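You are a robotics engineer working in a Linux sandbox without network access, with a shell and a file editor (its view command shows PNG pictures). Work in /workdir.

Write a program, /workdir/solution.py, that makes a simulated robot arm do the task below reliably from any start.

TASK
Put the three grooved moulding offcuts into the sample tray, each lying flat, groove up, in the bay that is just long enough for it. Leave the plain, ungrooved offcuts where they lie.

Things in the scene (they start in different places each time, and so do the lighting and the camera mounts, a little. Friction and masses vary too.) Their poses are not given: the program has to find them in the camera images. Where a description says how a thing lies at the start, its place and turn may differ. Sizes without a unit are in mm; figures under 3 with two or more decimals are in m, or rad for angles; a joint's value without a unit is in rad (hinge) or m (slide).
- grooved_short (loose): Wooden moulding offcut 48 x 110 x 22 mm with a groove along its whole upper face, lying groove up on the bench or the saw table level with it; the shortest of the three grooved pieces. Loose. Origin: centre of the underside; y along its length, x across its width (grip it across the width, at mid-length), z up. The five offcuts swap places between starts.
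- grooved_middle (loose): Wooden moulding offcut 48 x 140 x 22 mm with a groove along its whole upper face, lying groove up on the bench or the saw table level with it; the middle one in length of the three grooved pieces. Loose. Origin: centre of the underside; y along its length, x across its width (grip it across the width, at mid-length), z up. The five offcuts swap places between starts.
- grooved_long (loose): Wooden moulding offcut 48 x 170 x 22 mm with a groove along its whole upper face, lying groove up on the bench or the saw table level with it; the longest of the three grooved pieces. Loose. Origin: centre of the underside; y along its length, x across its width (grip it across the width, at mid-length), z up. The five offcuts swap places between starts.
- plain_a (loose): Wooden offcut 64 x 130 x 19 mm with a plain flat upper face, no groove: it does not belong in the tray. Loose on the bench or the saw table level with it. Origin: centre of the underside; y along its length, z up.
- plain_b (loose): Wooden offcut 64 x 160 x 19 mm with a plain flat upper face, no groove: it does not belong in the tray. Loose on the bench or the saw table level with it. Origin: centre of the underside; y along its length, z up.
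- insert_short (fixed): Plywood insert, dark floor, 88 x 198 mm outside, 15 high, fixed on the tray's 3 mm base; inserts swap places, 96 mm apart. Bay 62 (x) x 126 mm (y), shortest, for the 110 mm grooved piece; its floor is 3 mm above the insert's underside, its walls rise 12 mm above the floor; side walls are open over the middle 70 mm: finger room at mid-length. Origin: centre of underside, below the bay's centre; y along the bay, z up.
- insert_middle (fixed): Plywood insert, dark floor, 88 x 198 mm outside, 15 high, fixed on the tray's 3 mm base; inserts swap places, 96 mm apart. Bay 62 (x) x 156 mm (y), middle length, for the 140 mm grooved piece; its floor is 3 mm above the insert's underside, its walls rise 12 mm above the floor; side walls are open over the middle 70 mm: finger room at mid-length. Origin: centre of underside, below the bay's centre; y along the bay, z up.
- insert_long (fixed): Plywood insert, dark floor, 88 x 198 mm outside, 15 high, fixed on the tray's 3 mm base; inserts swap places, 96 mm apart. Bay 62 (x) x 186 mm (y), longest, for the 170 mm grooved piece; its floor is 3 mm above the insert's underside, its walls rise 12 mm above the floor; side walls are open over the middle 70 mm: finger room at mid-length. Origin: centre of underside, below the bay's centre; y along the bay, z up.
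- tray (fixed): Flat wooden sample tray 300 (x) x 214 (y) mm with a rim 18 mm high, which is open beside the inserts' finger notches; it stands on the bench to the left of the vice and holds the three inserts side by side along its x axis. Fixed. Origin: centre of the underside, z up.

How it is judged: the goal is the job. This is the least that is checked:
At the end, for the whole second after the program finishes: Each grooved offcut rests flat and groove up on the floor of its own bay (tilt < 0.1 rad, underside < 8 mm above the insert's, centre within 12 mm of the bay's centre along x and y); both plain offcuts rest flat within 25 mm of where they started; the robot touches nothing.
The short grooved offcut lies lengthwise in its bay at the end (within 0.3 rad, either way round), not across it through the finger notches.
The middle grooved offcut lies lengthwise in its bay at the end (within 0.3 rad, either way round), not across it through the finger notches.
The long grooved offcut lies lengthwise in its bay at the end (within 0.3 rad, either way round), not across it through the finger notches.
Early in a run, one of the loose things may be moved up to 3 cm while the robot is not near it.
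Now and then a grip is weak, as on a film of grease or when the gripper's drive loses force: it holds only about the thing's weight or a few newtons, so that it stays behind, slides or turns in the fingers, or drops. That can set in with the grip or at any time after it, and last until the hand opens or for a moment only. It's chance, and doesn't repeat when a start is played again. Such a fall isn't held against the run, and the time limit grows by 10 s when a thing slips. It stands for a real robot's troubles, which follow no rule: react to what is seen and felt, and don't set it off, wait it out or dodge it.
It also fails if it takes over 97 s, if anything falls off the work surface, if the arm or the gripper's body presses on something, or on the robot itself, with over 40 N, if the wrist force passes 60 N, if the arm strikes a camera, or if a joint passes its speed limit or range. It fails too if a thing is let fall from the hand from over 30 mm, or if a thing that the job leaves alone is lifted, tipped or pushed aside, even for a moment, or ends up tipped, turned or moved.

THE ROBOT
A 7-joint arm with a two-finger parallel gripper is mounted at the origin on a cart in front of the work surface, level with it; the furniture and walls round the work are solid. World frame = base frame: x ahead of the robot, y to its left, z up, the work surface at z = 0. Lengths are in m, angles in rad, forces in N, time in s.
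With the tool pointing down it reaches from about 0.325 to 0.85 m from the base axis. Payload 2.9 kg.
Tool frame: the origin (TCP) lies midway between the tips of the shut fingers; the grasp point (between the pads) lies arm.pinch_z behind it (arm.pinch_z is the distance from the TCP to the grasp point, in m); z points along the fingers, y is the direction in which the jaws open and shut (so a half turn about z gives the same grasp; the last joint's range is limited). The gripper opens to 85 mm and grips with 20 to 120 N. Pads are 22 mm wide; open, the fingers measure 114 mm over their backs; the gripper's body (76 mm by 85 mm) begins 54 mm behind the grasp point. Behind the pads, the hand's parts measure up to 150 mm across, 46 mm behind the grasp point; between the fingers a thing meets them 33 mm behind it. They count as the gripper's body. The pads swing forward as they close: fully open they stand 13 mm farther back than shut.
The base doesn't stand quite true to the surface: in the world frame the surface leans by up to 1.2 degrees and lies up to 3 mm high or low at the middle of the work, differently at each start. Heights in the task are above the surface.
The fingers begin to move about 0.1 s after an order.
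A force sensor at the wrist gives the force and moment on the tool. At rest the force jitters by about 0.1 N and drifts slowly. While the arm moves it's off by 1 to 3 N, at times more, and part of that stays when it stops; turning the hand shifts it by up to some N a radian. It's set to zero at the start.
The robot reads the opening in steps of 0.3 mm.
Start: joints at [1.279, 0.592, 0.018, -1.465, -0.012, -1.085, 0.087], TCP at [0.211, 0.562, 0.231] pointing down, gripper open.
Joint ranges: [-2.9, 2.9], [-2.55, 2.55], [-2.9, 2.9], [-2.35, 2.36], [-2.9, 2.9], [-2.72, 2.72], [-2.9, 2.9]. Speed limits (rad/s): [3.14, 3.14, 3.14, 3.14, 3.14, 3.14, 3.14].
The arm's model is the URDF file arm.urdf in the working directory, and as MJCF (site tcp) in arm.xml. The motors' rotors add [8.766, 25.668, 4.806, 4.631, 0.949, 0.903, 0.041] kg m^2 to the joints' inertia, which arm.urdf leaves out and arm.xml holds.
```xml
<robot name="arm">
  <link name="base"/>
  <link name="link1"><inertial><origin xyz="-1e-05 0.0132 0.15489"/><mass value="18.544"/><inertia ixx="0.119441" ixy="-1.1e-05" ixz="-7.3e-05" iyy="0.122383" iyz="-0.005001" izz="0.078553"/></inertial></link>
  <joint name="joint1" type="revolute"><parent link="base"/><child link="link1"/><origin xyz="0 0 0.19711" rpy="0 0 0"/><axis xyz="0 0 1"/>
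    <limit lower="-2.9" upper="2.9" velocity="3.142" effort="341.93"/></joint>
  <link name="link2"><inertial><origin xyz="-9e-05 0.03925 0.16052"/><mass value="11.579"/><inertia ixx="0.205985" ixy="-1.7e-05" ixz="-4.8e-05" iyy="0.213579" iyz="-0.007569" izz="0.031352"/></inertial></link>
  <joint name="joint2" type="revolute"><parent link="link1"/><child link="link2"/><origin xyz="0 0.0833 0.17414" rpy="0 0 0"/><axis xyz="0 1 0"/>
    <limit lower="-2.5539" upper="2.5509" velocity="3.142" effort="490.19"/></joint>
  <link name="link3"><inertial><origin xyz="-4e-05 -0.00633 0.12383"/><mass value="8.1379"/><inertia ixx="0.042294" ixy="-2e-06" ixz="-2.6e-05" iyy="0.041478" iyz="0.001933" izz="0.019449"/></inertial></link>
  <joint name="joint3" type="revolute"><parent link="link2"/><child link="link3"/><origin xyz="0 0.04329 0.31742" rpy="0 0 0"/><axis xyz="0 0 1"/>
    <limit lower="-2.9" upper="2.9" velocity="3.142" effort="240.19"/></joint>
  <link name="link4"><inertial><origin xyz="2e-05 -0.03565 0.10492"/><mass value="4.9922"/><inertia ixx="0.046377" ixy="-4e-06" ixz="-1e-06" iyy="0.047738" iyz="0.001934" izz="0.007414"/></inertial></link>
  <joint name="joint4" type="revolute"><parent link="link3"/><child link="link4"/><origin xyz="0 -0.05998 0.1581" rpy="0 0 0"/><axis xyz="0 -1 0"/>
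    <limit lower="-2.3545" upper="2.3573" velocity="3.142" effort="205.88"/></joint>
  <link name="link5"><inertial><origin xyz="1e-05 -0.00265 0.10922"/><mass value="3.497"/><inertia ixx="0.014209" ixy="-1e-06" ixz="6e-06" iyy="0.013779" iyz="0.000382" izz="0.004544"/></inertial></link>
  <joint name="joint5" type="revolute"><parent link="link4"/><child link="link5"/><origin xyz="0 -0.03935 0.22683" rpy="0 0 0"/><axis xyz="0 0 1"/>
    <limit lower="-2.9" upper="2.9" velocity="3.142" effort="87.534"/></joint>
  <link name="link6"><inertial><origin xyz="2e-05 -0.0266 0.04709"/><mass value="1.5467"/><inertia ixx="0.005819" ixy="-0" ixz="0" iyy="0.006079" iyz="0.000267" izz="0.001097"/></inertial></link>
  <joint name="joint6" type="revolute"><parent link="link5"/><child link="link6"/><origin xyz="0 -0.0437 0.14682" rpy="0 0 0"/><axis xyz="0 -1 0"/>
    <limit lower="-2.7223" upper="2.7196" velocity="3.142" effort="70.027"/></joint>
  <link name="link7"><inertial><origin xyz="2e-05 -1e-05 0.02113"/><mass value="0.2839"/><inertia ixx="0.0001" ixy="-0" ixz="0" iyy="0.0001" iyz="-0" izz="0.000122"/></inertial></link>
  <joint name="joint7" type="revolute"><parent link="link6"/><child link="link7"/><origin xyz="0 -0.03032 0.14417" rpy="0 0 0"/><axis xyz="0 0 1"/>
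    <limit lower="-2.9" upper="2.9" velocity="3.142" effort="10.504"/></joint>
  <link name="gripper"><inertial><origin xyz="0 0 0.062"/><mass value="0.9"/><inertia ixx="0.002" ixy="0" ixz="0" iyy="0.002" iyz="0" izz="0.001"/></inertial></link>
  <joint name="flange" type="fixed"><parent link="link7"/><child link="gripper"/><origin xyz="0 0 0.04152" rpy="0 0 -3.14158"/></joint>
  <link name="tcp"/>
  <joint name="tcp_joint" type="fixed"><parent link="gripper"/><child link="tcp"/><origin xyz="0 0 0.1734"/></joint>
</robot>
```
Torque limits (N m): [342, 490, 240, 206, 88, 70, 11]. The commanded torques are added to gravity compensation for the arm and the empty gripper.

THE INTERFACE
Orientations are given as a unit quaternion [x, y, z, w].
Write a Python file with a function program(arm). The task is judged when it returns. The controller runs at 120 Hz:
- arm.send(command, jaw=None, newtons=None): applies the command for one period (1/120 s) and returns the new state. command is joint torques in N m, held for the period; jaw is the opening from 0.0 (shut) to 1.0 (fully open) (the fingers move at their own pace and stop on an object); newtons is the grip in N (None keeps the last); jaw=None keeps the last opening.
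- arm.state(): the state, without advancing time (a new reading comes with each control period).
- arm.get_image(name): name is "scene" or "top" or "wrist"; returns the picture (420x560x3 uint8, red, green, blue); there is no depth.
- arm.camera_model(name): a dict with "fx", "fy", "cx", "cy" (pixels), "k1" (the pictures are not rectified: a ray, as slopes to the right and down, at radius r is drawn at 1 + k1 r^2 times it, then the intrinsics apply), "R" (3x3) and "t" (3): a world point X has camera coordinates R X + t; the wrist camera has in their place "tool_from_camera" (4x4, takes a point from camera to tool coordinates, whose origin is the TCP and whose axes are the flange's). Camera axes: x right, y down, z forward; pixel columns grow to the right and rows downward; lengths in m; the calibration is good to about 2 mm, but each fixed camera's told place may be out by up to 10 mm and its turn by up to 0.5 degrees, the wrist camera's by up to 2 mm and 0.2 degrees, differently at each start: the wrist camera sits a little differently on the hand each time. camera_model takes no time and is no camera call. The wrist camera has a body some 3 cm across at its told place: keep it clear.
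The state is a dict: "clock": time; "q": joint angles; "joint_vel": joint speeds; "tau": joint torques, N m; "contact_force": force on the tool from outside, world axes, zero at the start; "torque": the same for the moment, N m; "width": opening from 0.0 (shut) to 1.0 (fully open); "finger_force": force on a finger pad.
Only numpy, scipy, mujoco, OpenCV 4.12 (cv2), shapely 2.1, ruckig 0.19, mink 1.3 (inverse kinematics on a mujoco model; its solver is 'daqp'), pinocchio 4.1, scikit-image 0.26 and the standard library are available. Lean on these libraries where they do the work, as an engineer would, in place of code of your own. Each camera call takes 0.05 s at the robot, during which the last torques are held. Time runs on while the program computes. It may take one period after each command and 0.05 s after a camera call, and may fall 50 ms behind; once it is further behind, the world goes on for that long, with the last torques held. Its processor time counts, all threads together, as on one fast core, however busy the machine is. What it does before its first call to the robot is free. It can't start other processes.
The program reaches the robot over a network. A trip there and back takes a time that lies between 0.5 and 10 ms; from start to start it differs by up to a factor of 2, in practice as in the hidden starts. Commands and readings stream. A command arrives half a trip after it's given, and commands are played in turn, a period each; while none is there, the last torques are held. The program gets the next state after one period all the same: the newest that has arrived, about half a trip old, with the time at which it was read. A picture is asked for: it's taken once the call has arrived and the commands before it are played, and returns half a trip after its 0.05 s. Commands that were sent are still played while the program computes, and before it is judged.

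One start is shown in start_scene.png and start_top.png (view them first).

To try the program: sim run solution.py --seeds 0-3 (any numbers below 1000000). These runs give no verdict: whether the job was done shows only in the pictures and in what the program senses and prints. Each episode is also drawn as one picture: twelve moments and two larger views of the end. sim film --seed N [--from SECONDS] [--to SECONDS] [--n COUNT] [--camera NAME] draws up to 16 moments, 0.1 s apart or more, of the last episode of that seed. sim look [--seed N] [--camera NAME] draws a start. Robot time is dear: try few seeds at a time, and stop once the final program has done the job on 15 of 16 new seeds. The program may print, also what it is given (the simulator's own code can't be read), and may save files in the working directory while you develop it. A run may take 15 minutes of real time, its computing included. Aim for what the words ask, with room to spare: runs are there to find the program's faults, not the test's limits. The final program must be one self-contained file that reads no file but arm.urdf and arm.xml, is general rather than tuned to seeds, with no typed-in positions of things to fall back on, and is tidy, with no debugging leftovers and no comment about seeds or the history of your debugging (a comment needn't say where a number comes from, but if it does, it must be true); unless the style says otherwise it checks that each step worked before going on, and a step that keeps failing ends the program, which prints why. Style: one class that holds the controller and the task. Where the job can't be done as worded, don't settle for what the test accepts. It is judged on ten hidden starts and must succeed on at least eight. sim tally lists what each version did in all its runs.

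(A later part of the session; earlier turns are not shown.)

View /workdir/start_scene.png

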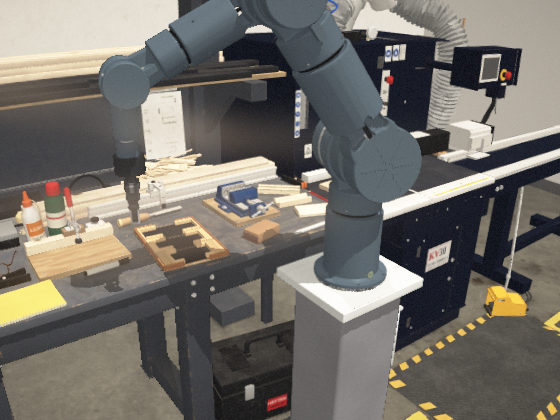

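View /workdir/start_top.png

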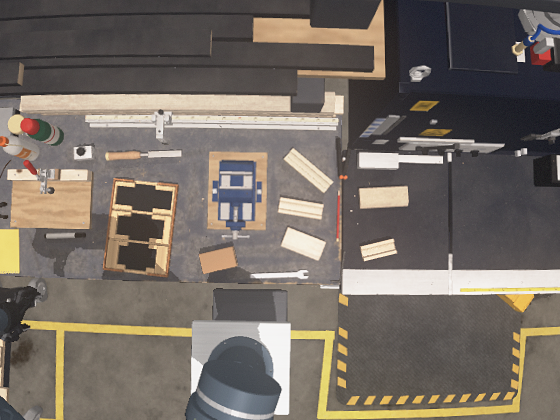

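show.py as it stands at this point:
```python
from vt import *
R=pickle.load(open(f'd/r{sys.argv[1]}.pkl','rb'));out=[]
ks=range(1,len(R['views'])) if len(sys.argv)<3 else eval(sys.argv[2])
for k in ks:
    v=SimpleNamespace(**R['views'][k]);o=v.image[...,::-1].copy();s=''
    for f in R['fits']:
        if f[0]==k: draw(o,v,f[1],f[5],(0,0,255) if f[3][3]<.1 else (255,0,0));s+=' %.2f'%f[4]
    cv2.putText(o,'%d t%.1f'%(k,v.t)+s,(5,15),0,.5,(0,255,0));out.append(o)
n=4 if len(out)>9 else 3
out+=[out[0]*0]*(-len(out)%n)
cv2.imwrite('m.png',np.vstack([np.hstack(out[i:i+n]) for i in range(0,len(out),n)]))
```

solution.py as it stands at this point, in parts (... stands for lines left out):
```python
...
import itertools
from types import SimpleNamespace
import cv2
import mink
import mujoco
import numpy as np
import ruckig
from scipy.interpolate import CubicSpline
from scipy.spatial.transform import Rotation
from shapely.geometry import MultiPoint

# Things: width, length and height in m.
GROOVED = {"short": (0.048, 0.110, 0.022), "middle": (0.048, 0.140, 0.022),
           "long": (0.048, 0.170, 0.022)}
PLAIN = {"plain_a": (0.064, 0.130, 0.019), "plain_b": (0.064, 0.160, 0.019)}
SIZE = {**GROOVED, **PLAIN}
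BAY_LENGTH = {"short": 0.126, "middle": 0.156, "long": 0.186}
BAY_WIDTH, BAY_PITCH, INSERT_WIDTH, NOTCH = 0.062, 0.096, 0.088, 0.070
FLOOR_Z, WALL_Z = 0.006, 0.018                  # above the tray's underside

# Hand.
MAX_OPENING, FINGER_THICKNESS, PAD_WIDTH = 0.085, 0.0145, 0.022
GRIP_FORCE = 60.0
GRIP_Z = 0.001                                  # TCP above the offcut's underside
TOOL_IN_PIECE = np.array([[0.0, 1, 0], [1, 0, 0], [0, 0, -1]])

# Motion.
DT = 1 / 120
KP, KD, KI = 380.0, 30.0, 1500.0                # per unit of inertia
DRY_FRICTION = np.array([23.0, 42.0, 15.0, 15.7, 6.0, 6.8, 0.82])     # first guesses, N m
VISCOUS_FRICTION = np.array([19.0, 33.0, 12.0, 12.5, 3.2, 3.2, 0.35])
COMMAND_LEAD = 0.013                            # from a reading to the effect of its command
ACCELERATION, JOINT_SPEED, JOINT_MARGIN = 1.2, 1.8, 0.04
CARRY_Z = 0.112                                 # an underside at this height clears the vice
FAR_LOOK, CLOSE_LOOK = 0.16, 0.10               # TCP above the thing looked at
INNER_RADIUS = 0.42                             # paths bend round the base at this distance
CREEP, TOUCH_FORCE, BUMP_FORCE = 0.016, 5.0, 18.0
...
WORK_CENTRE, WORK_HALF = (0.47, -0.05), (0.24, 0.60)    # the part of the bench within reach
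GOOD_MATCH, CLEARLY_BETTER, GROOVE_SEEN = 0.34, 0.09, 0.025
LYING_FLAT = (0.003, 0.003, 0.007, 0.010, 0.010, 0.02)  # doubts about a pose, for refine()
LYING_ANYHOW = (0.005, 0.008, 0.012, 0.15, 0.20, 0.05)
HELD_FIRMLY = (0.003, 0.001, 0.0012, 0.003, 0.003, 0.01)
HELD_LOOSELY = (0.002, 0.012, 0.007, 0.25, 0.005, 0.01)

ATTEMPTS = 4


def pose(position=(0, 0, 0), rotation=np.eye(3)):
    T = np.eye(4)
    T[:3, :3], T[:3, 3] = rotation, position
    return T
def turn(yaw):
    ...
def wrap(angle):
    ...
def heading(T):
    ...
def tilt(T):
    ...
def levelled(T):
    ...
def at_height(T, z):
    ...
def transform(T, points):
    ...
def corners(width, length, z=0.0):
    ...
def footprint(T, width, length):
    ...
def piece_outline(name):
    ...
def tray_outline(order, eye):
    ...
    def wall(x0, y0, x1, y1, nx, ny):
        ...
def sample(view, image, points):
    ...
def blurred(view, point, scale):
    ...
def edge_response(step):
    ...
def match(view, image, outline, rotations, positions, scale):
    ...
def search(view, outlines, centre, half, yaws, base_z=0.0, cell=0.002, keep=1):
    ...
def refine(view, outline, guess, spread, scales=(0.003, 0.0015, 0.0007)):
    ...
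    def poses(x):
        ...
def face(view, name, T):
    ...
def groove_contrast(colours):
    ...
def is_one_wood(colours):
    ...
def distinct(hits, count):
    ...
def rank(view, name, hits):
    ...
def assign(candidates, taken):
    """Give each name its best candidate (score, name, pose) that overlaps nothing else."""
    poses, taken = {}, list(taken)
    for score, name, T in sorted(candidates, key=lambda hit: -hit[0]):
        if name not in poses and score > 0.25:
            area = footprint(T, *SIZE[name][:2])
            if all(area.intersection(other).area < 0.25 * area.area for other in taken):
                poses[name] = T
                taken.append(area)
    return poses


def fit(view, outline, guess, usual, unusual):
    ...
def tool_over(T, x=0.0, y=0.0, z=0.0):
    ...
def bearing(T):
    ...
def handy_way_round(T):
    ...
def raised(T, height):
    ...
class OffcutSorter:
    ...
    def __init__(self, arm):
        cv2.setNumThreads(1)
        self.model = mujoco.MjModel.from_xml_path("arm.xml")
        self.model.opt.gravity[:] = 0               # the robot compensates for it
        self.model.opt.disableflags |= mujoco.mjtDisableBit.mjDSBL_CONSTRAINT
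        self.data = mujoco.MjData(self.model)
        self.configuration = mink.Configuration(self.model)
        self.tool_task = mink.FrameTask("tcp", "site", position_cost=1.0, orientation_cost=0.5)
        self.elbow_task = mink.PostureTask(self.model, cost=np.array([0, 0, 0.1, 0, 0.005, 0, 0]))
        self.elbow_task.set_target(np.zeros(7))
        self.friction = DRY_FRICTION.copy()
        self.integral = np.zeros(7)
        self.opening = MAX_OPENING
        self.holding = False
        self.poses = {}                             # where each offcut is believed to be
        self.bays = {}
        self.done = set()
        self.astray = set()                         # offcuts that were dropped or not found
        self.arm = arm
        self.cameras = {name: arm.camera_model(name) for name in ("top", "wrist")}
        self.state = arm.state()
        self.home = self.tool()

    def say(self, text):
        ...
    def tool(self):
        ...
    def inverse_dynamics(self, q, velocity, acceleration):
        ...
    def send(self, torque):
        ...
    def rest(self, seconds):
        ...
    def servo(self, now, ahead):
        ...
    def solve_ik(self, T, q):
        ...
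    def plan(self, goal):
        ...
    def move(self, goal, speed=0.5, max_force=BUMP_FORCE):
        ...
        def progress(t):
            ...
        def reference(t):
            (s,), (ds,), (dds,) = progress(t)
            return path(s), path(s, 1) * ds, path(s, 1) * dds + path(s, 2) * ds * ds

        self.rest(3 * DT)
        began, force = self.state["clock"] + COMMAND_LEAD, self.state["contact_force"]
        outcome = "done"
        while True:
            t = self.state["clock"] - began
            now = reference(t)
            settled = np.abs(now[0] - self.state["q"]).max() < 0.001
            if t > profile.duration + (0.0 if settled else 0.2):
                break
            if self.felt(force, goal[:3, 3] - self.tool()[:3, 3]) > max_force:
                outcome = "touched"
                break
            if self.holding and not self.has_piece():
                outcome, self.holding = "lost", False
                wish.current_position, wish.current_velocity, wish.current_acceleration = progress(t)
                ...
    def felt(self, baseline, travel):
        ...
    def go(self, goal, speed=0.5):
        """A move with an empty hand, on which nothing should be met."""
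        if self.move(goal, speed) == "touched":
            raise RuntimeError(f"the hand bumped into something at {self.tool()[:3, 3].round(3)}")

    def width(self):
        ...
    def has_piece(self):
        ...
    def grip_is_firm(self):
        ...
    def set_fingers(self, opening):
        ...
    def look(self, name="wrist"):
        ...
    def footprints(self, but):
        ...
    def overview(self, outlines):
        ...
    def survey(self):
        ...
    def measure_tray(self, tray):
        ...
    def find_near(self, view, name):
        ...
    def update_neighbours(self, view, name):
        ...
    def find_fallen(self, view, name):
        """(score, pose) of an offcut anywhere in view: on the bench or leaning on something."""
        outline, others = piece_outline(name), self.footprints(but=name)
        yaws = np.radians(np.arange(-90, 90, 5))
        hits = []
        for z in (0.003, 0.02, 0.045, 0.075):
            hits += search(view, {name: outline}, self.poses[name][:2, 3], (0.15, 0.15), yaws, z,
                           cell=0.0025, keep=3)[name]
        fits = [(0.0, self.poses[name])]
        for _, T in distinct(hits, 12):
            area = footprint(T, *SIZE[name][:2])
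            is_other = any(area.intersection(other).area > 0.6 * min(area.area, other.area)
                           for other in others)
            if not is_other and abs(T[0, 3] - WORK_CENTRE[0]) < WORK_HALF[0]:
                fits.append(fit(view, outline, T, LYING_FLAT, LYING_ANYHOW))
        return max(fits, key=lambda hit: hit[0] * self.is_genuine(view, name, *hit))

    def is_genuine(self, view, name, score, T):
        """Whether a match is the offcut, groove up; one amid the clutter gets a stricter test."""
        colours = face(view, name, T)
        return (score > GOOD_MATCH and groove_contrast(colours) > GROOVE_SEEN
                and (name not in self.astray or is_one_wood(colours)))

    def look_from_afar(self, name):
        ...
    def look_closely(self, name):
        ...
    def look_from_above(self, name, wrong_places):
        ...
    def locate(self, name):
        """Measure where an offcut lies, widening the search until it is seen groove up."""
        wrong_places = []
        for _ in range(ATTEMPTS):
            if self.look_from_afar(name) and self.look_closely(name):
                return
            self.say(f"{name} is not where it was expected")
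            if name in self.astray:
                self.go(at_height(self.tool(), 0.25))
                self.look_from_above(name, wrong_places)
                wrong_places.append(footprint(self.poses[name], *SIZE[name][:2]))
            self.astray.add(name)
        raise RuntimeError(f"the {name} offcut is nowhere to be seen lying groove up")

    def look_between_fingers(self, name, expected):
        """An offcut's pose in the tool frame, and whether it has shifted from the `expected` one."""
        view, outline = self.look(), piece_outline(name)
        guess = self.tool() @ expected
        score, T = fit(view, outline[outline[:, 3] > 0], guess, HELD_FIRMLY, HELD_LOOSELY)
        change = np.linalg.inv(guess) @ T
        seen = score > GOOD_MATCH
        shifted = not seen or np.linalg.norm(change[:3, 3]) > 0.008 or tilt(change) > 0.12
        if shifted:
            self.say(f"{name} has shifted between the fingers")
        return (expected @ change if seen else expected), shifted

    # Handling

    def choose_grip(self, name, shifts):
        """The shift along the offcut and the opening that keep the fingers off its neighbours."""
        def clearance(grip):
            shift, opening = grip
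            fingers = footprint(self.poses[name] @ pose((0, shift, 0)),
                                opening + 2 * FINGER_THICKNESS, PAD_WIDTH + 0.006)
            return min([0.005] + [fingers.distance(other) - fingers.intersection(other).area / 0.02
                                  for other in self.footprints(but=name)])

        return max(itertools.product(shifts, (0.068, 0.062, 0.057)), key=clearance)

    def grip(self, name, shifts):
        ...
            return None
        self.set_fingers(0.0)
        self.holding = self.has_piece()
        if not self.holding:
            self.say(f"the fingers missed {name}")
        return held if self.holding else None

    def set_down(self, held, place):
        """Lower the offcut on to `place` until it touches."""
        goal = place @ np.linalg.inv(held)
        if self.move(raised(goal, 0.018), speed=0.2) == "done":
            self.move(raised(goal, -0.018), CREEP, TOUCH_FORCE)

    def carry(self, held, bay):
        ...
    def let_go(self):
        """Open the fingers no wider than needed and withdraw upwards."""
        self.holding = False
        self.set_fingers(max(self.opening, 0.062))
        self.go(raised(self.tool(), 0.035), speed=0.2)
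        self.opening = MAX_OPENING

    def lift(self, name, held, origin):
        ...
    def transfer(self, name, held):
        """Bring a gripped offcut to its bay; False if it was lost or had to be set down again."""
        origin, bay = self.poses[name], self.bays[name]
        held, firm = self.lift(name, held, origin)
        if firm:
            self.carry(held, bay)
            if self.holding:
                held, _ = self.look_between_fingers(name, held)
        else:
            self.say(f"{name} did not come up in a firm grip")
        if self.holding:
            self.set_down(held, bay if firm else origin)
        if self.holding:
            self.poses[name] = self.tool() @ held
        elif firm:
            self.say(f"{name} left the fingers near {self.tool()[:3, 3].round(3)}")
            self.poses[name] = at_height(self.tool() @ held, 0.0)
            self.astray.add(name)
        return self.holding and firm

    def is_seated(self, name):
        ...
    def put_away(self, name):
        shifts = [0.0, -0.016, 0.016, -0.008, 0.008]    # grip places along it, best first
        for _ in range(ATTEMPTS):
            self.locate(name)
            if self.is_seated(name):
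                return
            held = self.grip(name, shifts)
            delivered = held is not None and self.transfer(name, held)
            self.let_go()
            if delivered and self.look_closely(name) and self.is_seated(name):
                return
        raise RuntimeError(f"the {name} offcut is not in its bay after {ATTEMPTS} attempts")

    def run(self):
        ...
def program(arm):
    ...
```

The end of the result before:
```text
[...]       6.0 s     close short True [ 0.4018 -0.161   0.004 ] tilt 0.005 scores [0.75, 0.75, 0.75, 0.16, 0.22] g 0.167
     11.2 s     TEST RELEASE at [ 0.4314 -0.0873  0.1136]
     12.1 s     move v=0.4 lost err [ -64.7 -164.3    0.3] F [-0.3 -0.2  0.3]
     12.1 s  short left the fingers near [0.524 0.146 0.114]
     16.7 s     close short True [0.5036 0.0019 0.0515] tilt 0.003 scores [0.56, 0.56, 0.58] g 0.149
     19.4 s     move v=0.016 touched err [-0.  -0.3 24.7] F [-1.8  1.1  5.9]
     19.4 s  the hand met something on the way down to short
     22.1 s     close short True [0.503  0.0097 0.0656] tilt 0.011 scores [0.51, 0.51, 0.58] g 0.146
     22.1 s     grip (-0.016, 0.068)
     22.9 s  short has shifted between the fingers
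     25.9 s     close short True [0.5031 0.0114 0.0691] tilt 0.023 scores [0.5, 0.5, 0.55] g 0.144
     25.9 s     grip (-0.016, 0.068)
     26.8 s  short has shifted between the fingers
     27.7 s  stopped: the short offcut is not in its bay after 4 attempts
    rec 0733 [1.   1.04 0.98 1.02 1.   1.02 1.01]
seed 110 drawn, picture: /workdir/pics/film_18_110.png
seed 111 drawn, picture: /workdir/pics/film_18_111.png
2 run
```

```bash
cd /workdir; python3 show.py 6868 "[6,8,9]"; cp m.png a.png; python3 show.py 0733 "[6,7,8]"; cp m.png b.png; python3 show.py 9682 "[k for k in range(40) if k<len(R['views']) and 54<R['views'][k]['t']<60][:3]"; python3 -c "
import cv2,numpy as np,pickle,glob
cv2.imwrite('m.png',np.vstack([cv2.imread(f) for f in('a.png','b.png','m.png')]))
for f in sorted(glob.glob('d/r*.pkl')):
    L=np.array(pickle.load(open(f,'rb'))['log']);i=np.where(np.diff(L[:,-1])>0)[0];print(f,[(round(L[k,6]),round(L[k-25:k+5,6].max())) for k in i])"
```

View /workdir/m.png

```text
d/r0733.pkl [(13, 61)]
d/r1114.pkl [(6, 54), (3, 42), (7, 51)]
d/r13.pkl [(11, 58), (9, 60), (8, 52)]
d/r1459.pkl [(11, 58), (9, 60), (8, 52)]
d/r1867.pkl [(7, 46), (8, 49), (4, 44)]
d/r2966.pkl [(11, 57), (5, 47), (7, 54)]
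d/r3841.pkl [(1, 43), (11, 59), (2, 40)]
d/r3884.pkl [(10, 56)]
d/r6329.pkl [(7, 49), (11, 59), (3, 39)]
d/r6868.pkl [(9, 57)]
d/r8802.pkl [(12, 59), (8, 52), (10, 49), (10, 49), (5, 47)]
d/r8952.pkl [(9, 54), (2, 42), (7, 47)]
d/r9653.pkl [(8, 50)]
d/r9682.pkl [(10, 56), (32, 48), (5, 42), (6, 47), (13, 59)]
```

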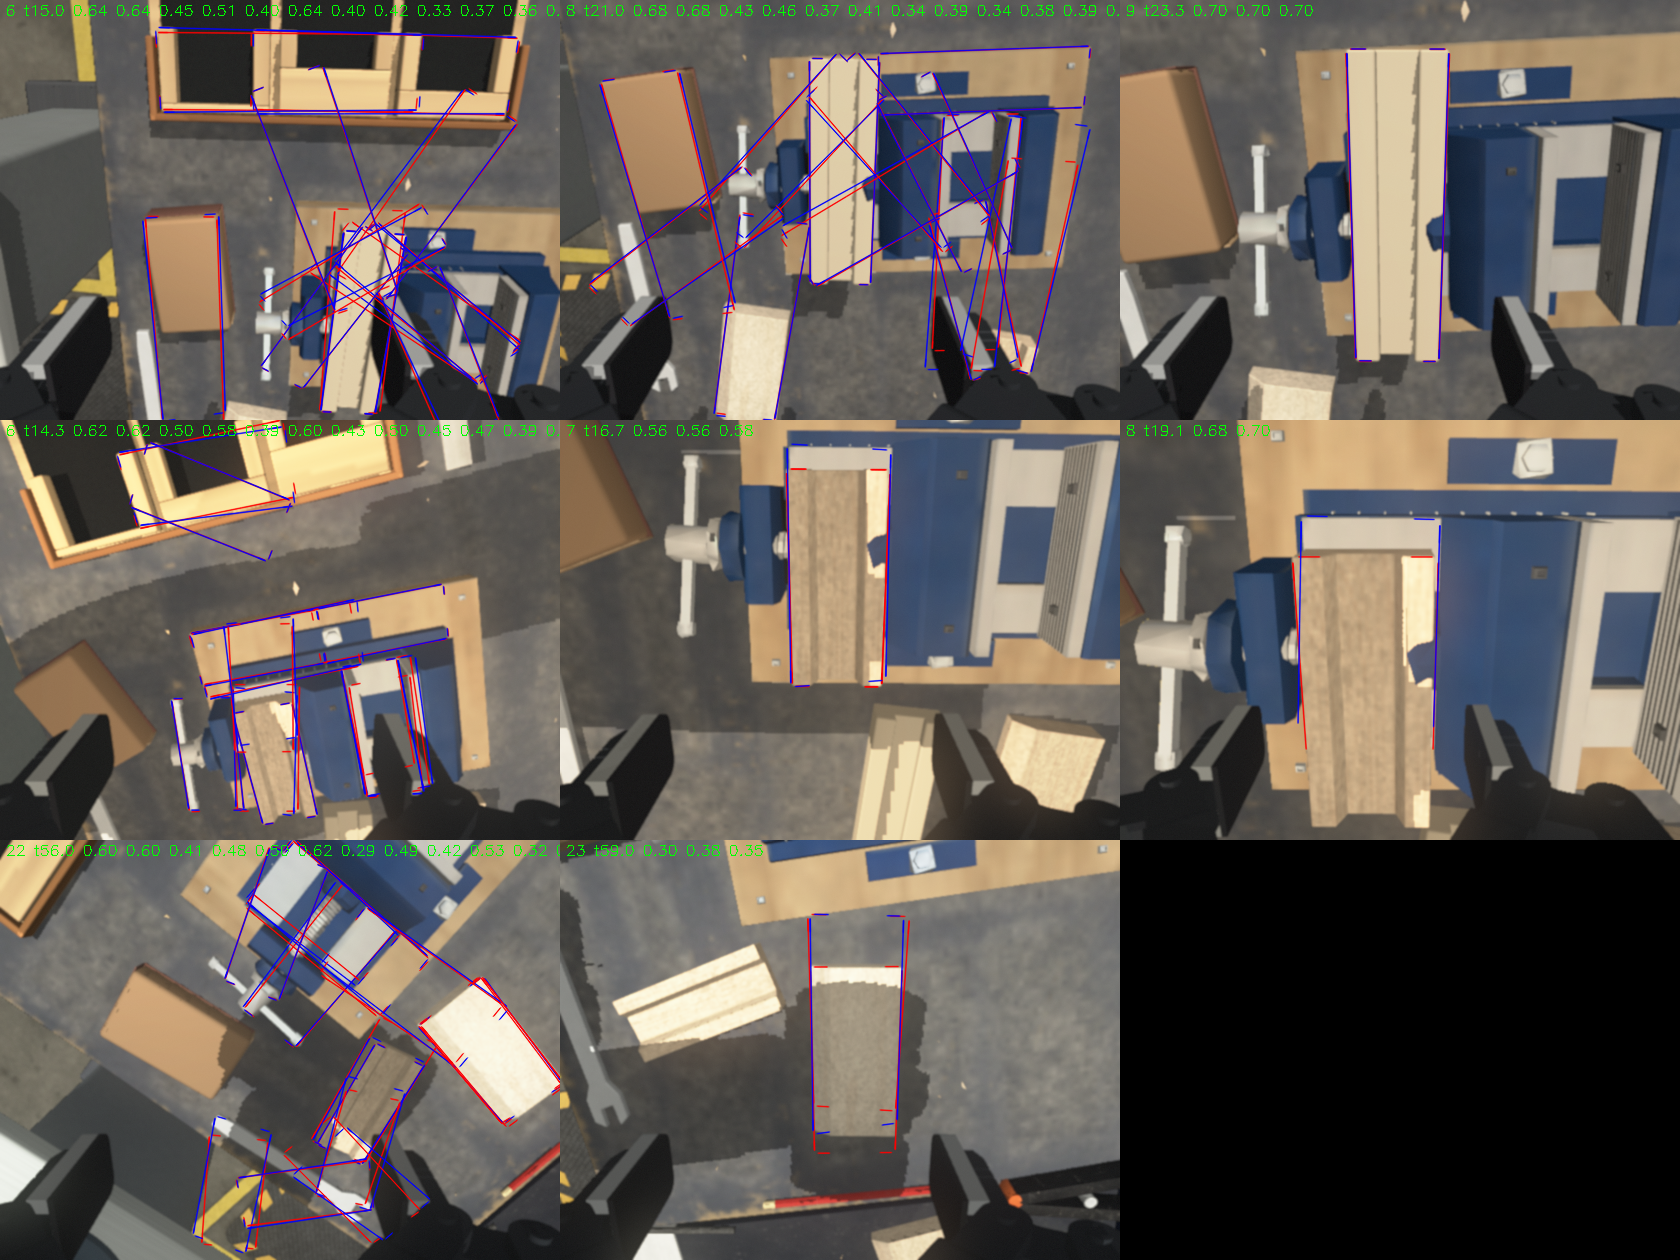

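```bash
cd /workdir; python3 - <<'E'
s=open('solution.py').read()
def rep(a,b):
    global s
    assert s.count(a)==1,a
    s=s.replace(a,b)
rep("GRIP_FORCE = 60.0\n","GRIP_FORCE = 40.0\nPAD_SWING = 0.22                                # how far the tips advance per unit of closing\n")
rep("ATTEMPTS = 4","ATTEMPTS, GRIP_ATTEMPTS = 4, 6")
rep('''                outcome, self.holding = "lost", False
''','''                outcome, self.holding, self.lost_at = "lost", False, self.tool()
''')
rep("        self.holding = False\n        self.poses","        self.holding = False\n        self.lost_at = None                         # the tool's pose when the hand last ran empty\n        self.poses")
rep('''        self.astray = set()                         # offcuts that were dropped or not found
''','''        self.astray = set()                         # offcuts that need a wide search
        self.fallen = set()                         # offcuts that may lie amid the clutter
''')
rep("name not in self.astray or is_one_wood","name not in self.astray | self.fallen or is_one_wood")
rep('''self.look_closely(name):
                return
''','''self.look_closely(name):
                self.astray.discard(name)
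                return
''')
rep('''            area = footprint(T, *SIZE[name][:2])
            is_other =''','''            rays = transform(T, corners(*SIZE[name])) - view.eye
            behind = view.eye + rays * (SIZE[name][2] - view.eye[2]) / rays[:, 2:]
            area = MultiPoint(behind[:, :2]).convex_hull
            is_other =''')
rep('''        score, T = fit(view, outline[outline[:, 3] > 0], guess, HELD_FIRMLY, HELD_LOOSELY)
''','''        ahead = (outline[:, 1] + outline[:, 3]) / 2 + expected[0, 3]
        in_view = (ahead > -0.022) & (ahead < 0.09)
        score, T = fit(view, outline[in_view], guess, HELD_FIRMLY, HELD_LOOSELY)
''')
a=s.index('    def choose_grip(');b=s.index('    def set_down(')
s=s[:a]+'''    def choose_grip(self, name, blocked):
        """The shift along the offcut and the opening that keep the fingers off its neighbours.

        Mid-length is best. The ends are a last resort, as the bay has no finger room there.
        """
        def merit(grip):
            shift, opening = grip
            fingers = footprint(self.poses[name] @ pose((0, shift, 0)),
                                opening + 2 * FINGER_THICKNESS, PAD_WIDTH + 0.006)
            gaps = [fingers.distance(other) - fingers.intersection(other).area / 0.02
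                    for other in self.footprints(but=name)]
            tried = sum(fingers.contains(place) for place in blocked)
            return min([0.005] + gaps) - 0.004 * (abs(shift) == end) - tried

        end = SIZE[name][1] / 2 - 0.012
        shifts = (0.0, -0.008, 0.008, -0.016, 0.016, -end, end)
        return max(itertools.product(shifts, (0.068, 0.062, 0.057)), key=merit)

    def grip(self, name, blocked):
        """Close the fingers on an offcut; gives its pose in the tool frame, or None.

        The open fingers first feel their way down to where their tips will swing on closing.
        A place where they meet something too early is added to `blocked`.
        """
        T = self.poses[name]
        T = levelled(T) if tilt(T) < 0.06 else T
        shift, self.opening = self.choose_grip(name, blocked)
        swing = PAD_SWING * (self.opening - SIZE[name][0]) + 0.001
        speed, limit = (0.04, 8.0) if name in self.fallen else (0.25, BUMP_FORCE)
        if self.move(tool_over(T, y=shift, z=0.028), speed, limit) == "done":
            below, moved = self.look_between_fingers(name, np.linalg.inv(self.tool()) @ T)
            if moved:
                return None
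            T = at_height(T, (self.tool() @ below)[2, 3])
            self.move(tool_over(T, y=shift, z=GRIP_Z - swing), CREEP, TOUCH_FORCE)
        self.go(self.tool() @ pose((0, 0, -swing)), speed=0.05)
        held = np.linalg.inv(self.tool()) @ T
        if held[2, 3] > 0.013:
            self.say(f"the hand met something on the way down to {name}")
            blocked.append(Point(self.tool()[:2, 3]))
            return None
        self.set_fingers(0.0)
        self.holding = self.has_piece()
        if not self.holding:
            self.say(f"the fingers missed {name}")
        return held if self.holding else None

'''+s[b:]
rep("import MultiPoint","import MultiPoint, Point")
rep('''        elif firm:
            self.say(f"{name} left the fingers near {self.tool()[:3, 3].round(3)}")
            self.poses[name] = at_height(self.tool() @ held, 0.0)
            self.astray.add(name)
''','''        elif firm:
            self.say(f"{name} left the fingers near {self.lost_at[:3, 3].round(3)}")
            self.poses[name] = at_height(self.lost_at @ held, 0.0)
            self.astray.add(name)
            self.fallen.add(name)
''')
rep('''        shifts = [0.0, -0.016, 0.016, -0.008, 0.008]    # grip places along it, best first
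        for _ in range(ATTEMPTS):''','''        blocked = []
        for _ in range(GRIP_ATTEMPTS):''')
rep("self.grip(name, shifts)","self.grip(name, blocked)")
rep("after {ATTEMPTS} attempts","after {GRIP_ATTEMPTS} attempts")
rep('''        """A move with an empty hand, on which nothing should be met."""''','''        """A move on which nothing should be met."""''')
open('solution.py','w').write(s)
E
sed 's/^DROPS=.*/DROPS=[0.2]/' drop.py | cat solution.py hook.py - > dev.py; sim run dev.py --seeds 109
sed 's/^DROPS=.*/DROPS=[-0.04]/' drop.py | cat solution.py hook.py - > dev.py; sim run dev.py --seeds 110 | grep -v "done err"; python3 -c "
import cv2,numpy as np,pickle,glob
for f in ['d/r3884.pkl','d/r6868.pkl']:
    L=np.array(pickle.load(open(f,'rb'))['log']);i=np.where(np.diff(L[:,-1])>0)[0];print(f,[(round(L[k,6]),round(L[k-25:k+5,6].max()),L[k,-2].round(),L[k,-3].round(1)) for k in i])"
```

```text
seed 109: ran (62.58 s, 5.29 s of it while the program computed)
  peaks (forces smoothed over 0.04 s; joint_speed as a share of its limit): {'wrist_N': 9.36, 'joint_speed': 0.44}
  printed:
      3.4 s  tray at [ 0.447  0.312 -0.005], bays short, middle, long
      6.2 s     close middle True [ 0.432  -0.1928  0.0049] tilt 0.004 scores [0.7, 0.7, 0.7, 0.34, 0.45] g 0.108
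      6.2 s     grip (0.0, 0.062)
      7.3 s     hand [-0.2  0.1 -0.2] tilt 0.001 scores [0.75, 0.75]
      9.4 s     move v=0.016 done err [ 0.2 -0.1  0.2] F [-0.2 -0.3  0.5]
     10.8 s     hand [ 0.4  0.4 -0.9] tilt 0.001 scores [0.77, 0.77]
     12.9 s     TEST RELEASE at [0.4417 0.1531 0.1133]
     13.6 s     move v=0.4 lost err [ 0.2 -0.5  0.2] F [-0.3 -0.9  0.5]
     13.6 s  middle left the fingers near [0.446 0.295 0.113]
     18.0 s     close middle True [0.4499 0.2618 0.0149] tilt 0.032 scores [0.7, 0.7, 0.72] g 0.119
     20.6 s     hand [-0.7  1.3 -6.5] tilt 0.003 scores [0.8, 0.81]
     23.1 s     move v=0.016 touched err [0.3 0.3 3. ] F [-1.8 -0.7  4.7]
     24.5 s     hand [-0.1  1.  -2.9] tilt 0.003 scores [0.82, 0.83]
     26.1 s     hand [ 0.6 -0.1  4.9] tilt 0.005 scores [0.66, 0.67]
     27.8 s     move v=0.016 touched err [ 0.7  0.4 26.1] F [-0.8 -1.2  5.4]
     29.8 s     close middle True [0.4467 0.3101 0.003 ] tilt 0.004 scores [0.75, 0.75, 0.75] g 0.122
     29.8 s  middle lies in its bay, [-0.3 -1.5  2.2] mm off centre
     32.7 s     close short True [ 0.632  -0.2025  0.0062] tilt 0.004 scores [0.71, 0.71, 0.71, 0.4, 0.29] g 0.121
     33.8 s     hand [-0.2 -0.2 -0.4] tilt 0.000 scores [0.73, 0.73]
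     36.1 s     move v=0.016 done err [0.4 0.4 0.2] F [0.5 0.1 0.7]
     37.5 s     hand [ 0.  -0.3 -0.6] tilt 0.001 scores [0.76, 0.76]
     40.5 s     hand [0.2 0.  0.1] tilt 0.001 scores [0.79, 0.79]
     42.9 s     move v=0.016 touched err [ 0.6  0.5 18.3] F [-0.7  0.4  4.9]
     44.9 s     close short True [0.352  0.3174 0.0019] tilt 0.001 scores [0.83, 0.83, 0.83] g 0.142
     44.9 s  short lies in its bay, [0.7 0.9 1.8] mm off centre
     48.3 s     close long True [ 0.4201 -0.4823  0.0079] tilt 0.005 scores [0.83, 0.83, 0.83, 0.19, 0.31] g 0.119
     49.5 s     hand [ 0.  -0.3  0.5] tilt 0.001 scores [0.85, 0.85]
     51.7 s     move v=0.016 done err [0.8 0.2 0.3] F [ 1.4 -0.5  0.1]
     53.1 s     hand [-0.1 -0.7 -0.8] tilt 0.000 scores [0.84, 0.85]
     56.7 s     hand [-0.6 -0.1 -0.4] tilt 0.008 scores [0.58, 0.58]
     59.0 s     move v=0.016 touched err [ 0.6  0.8 19.5] F [-1.   0.8  4.9]
     61.0 s     close long True [0.5443 0.308  0.0022] tilt 0.006 scores [0.83, 0.82, 0.83] g 0.083
     61.0 s  long lies in its bay, [1.3 1.5 0.7] mm off centre
    rec 3884 [1.   1.06 0.98 1.01 1.   1.02 0.99]
seed 109 drawn, picture: /workdir/pics/film_19_109.png
1 run
seed 110: ran (79.72 s, 5.89 s of it while the program computed)
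  peaks (forces smoothed over 0.04 s; joint_speed as a share of its limit): {'wrist_N': 16.67, 'joint_speed': 0.46}
  printed:
      3.2 s  tray at [0.474 0.29  0.002], bays long, short, middle
      6.3 s     close long True [ 0.5254 -0.187  -0.0001] tilt 0.003 scores [0.79, 0.79, 0.79, 0.43, 0.43, 0.47, 0.47] g 0.190
      7.5 s     hand [-0.2 -0.1 -0.8] tilt 0.000 scores [0.78, 0.78]
     11.2 s     hand [-1.7  0.  -1.1] tilt 0.001 scores [0.78, 0.79]
     12.8 s     TEST RELEASE at [ 0.4963 -0.0883  0.1137]
     13.8 s     move v=0.4 lost err [  42.4 -139.     0. ] F [0.1 0.4 0. ]
     13.8 s  long left the fingers near [0.449 0.064 0.113]
     18.2 s     close long True [ 0.5026 -0.0079  0.0482] tilt 0.013 scores [0.73, 0.73, 0.73] g 0.193
     20.6 s     move v=0.04 touched err [0.2 0.5 2.5] F [-1.8  5.1 12.3]
     21.2 s  the hand met something on the way down to long
     24.0 s     close long True [ 0.5028 -0.0079  0.0489] tilt 0.003 scores [0.73, 0.73, 0.73] g 0.188
     24.0 s     grip (-0.016, 0.068)
     26.3 s     move v=0.04 touched err [0.2 0.4 1.7] F [-2.9  2.9 13.1]
     26.7 s  the hand met something on the way down to long
     29.3 s     close long True [ 0.5028 -0.0077  0.049 ] tilt 0.005 scores [0.73, 0.73, 0.73] g 0.188
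     29.3 s     grip (0.016, 0.068)
     31.7 s     move v=0.04 touched err [ 0.2 -0.5  2. ] F [-2.4  0.8 12.3]
     32.0 s  the hand met something on the way down to long
     34.9 s     close long True [ 0.5028 -0.0077  0.0489] tilt 0.004 scores [0.73, 0.73, 0.73] g 0.190
     34.9 s     grip (-0.07300000000000001, 0.068)
     37.9 s     hand [-0.  -0.3 -0.6] tilt 0.000 scores [0.74, 0.74]
     41.6 s     hand [-1.  -0.5 -0.6] tilt 0.000 scores [0.73, 0.73]
     43.7 s     hand [-0.2 -0.3 -0.1] tilt 0.000 scores [0.74, 0.71]
     45.4 s     move v=0.016 touched err [ 1.3  0.5 25.5] F [-1.5  1.2  7. ]
     47.3 s     close long True [0.3789 0.2924 0.0066] tilt 0.005 scores [0.83, 0.83, 0.83] g 0.194
     47.3 s  long lies in its bay, [0.7 2.  0. ] mm off centre
     50.3 s     close short True [ 0.648  -0.2067  0.0038] tilt 0.004 scores [0.79, 0.79, 0.79] g 0.200
     51.3 s     hand [-0.   2.  -0.5] tilt 0.001 scores [0.76, 0.76]
     55.0 s     hand [-1.5  2.4 -1.5] tilt 0.001 scores [0.76, 0.76]
     57.8 s     hand [ 0.4 -0.8 -0.2] tilt 0.001 scores [0.77, 0.76]
     60.0 s     move v=0.016 touched err [ 1.   0.2 18.4] F [-0.7  0.9  1.5]
     61.9 s     close short True [0.4744 0.2895 0.0097] tilt 0.005 scores [0.84, 0.84, 0.84] g 0.246
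     61.9 s  short lies in its bay, [ 0.2 -0.9  2.2] mm off centre
     65.3 s     close middle True [ 0.5479 -0.4473  0.002 ] tilt 0.002 scores [0.86, 0.86, 0.86, 0.78, 0.77] g 0.246
     65.3 s     grip (0.0, 0.062)
     66.6 s     hand [ 0.   0.3 -0.3] tilt 0.000 scores [0.86, 0.86]
     70.4 s     hand [-1.   0.7 -1.1] tilt 0.001 scores [0.85, 0.85]
     73.9 s     hand [ 0.1 -0.7 -0.9] tilt 0.001 scores [0.69, 0.68]
     76.2 s     move v=0.016 touched err [ 0.8  0.4 19.8] F [-0.2  0.8  1.5]
     78.1 s     close middle True [0.5709 0.2912 0.0115] tilt 0.004 scores [0.83, 0.83, 0.83] g 0.253
     78.1 s  middle lies in its bay, [0.6 0.7 3. ] mm off centre
    rec 6868 [1.   1.07 0.98 1.02 1.   1.02 1.01]
seed 110 drawn, picture: /workdir/pics/film_20_110.png
1 run
d/r3884.pkl [(7, 31, np.float64(42.0), np.float64(47.0)), (5, 13, np.float64(41.0), np.float64(47.0)), (0, 18, np.float64(42.0), np.float64(47.0)), (5, 24, np.float64(43.0), np.float64(47.0))]
d/r6868.pkl [(7, 28, np.float64(43.0), np.float64(47.0)), (3, 4, np.float64(46.0), np.float64(47.0)), (2, 19, np.float64(42.0), np.float64(47.0)), (3, 26, np.float64(43.0), np.float64(47.0))]
```

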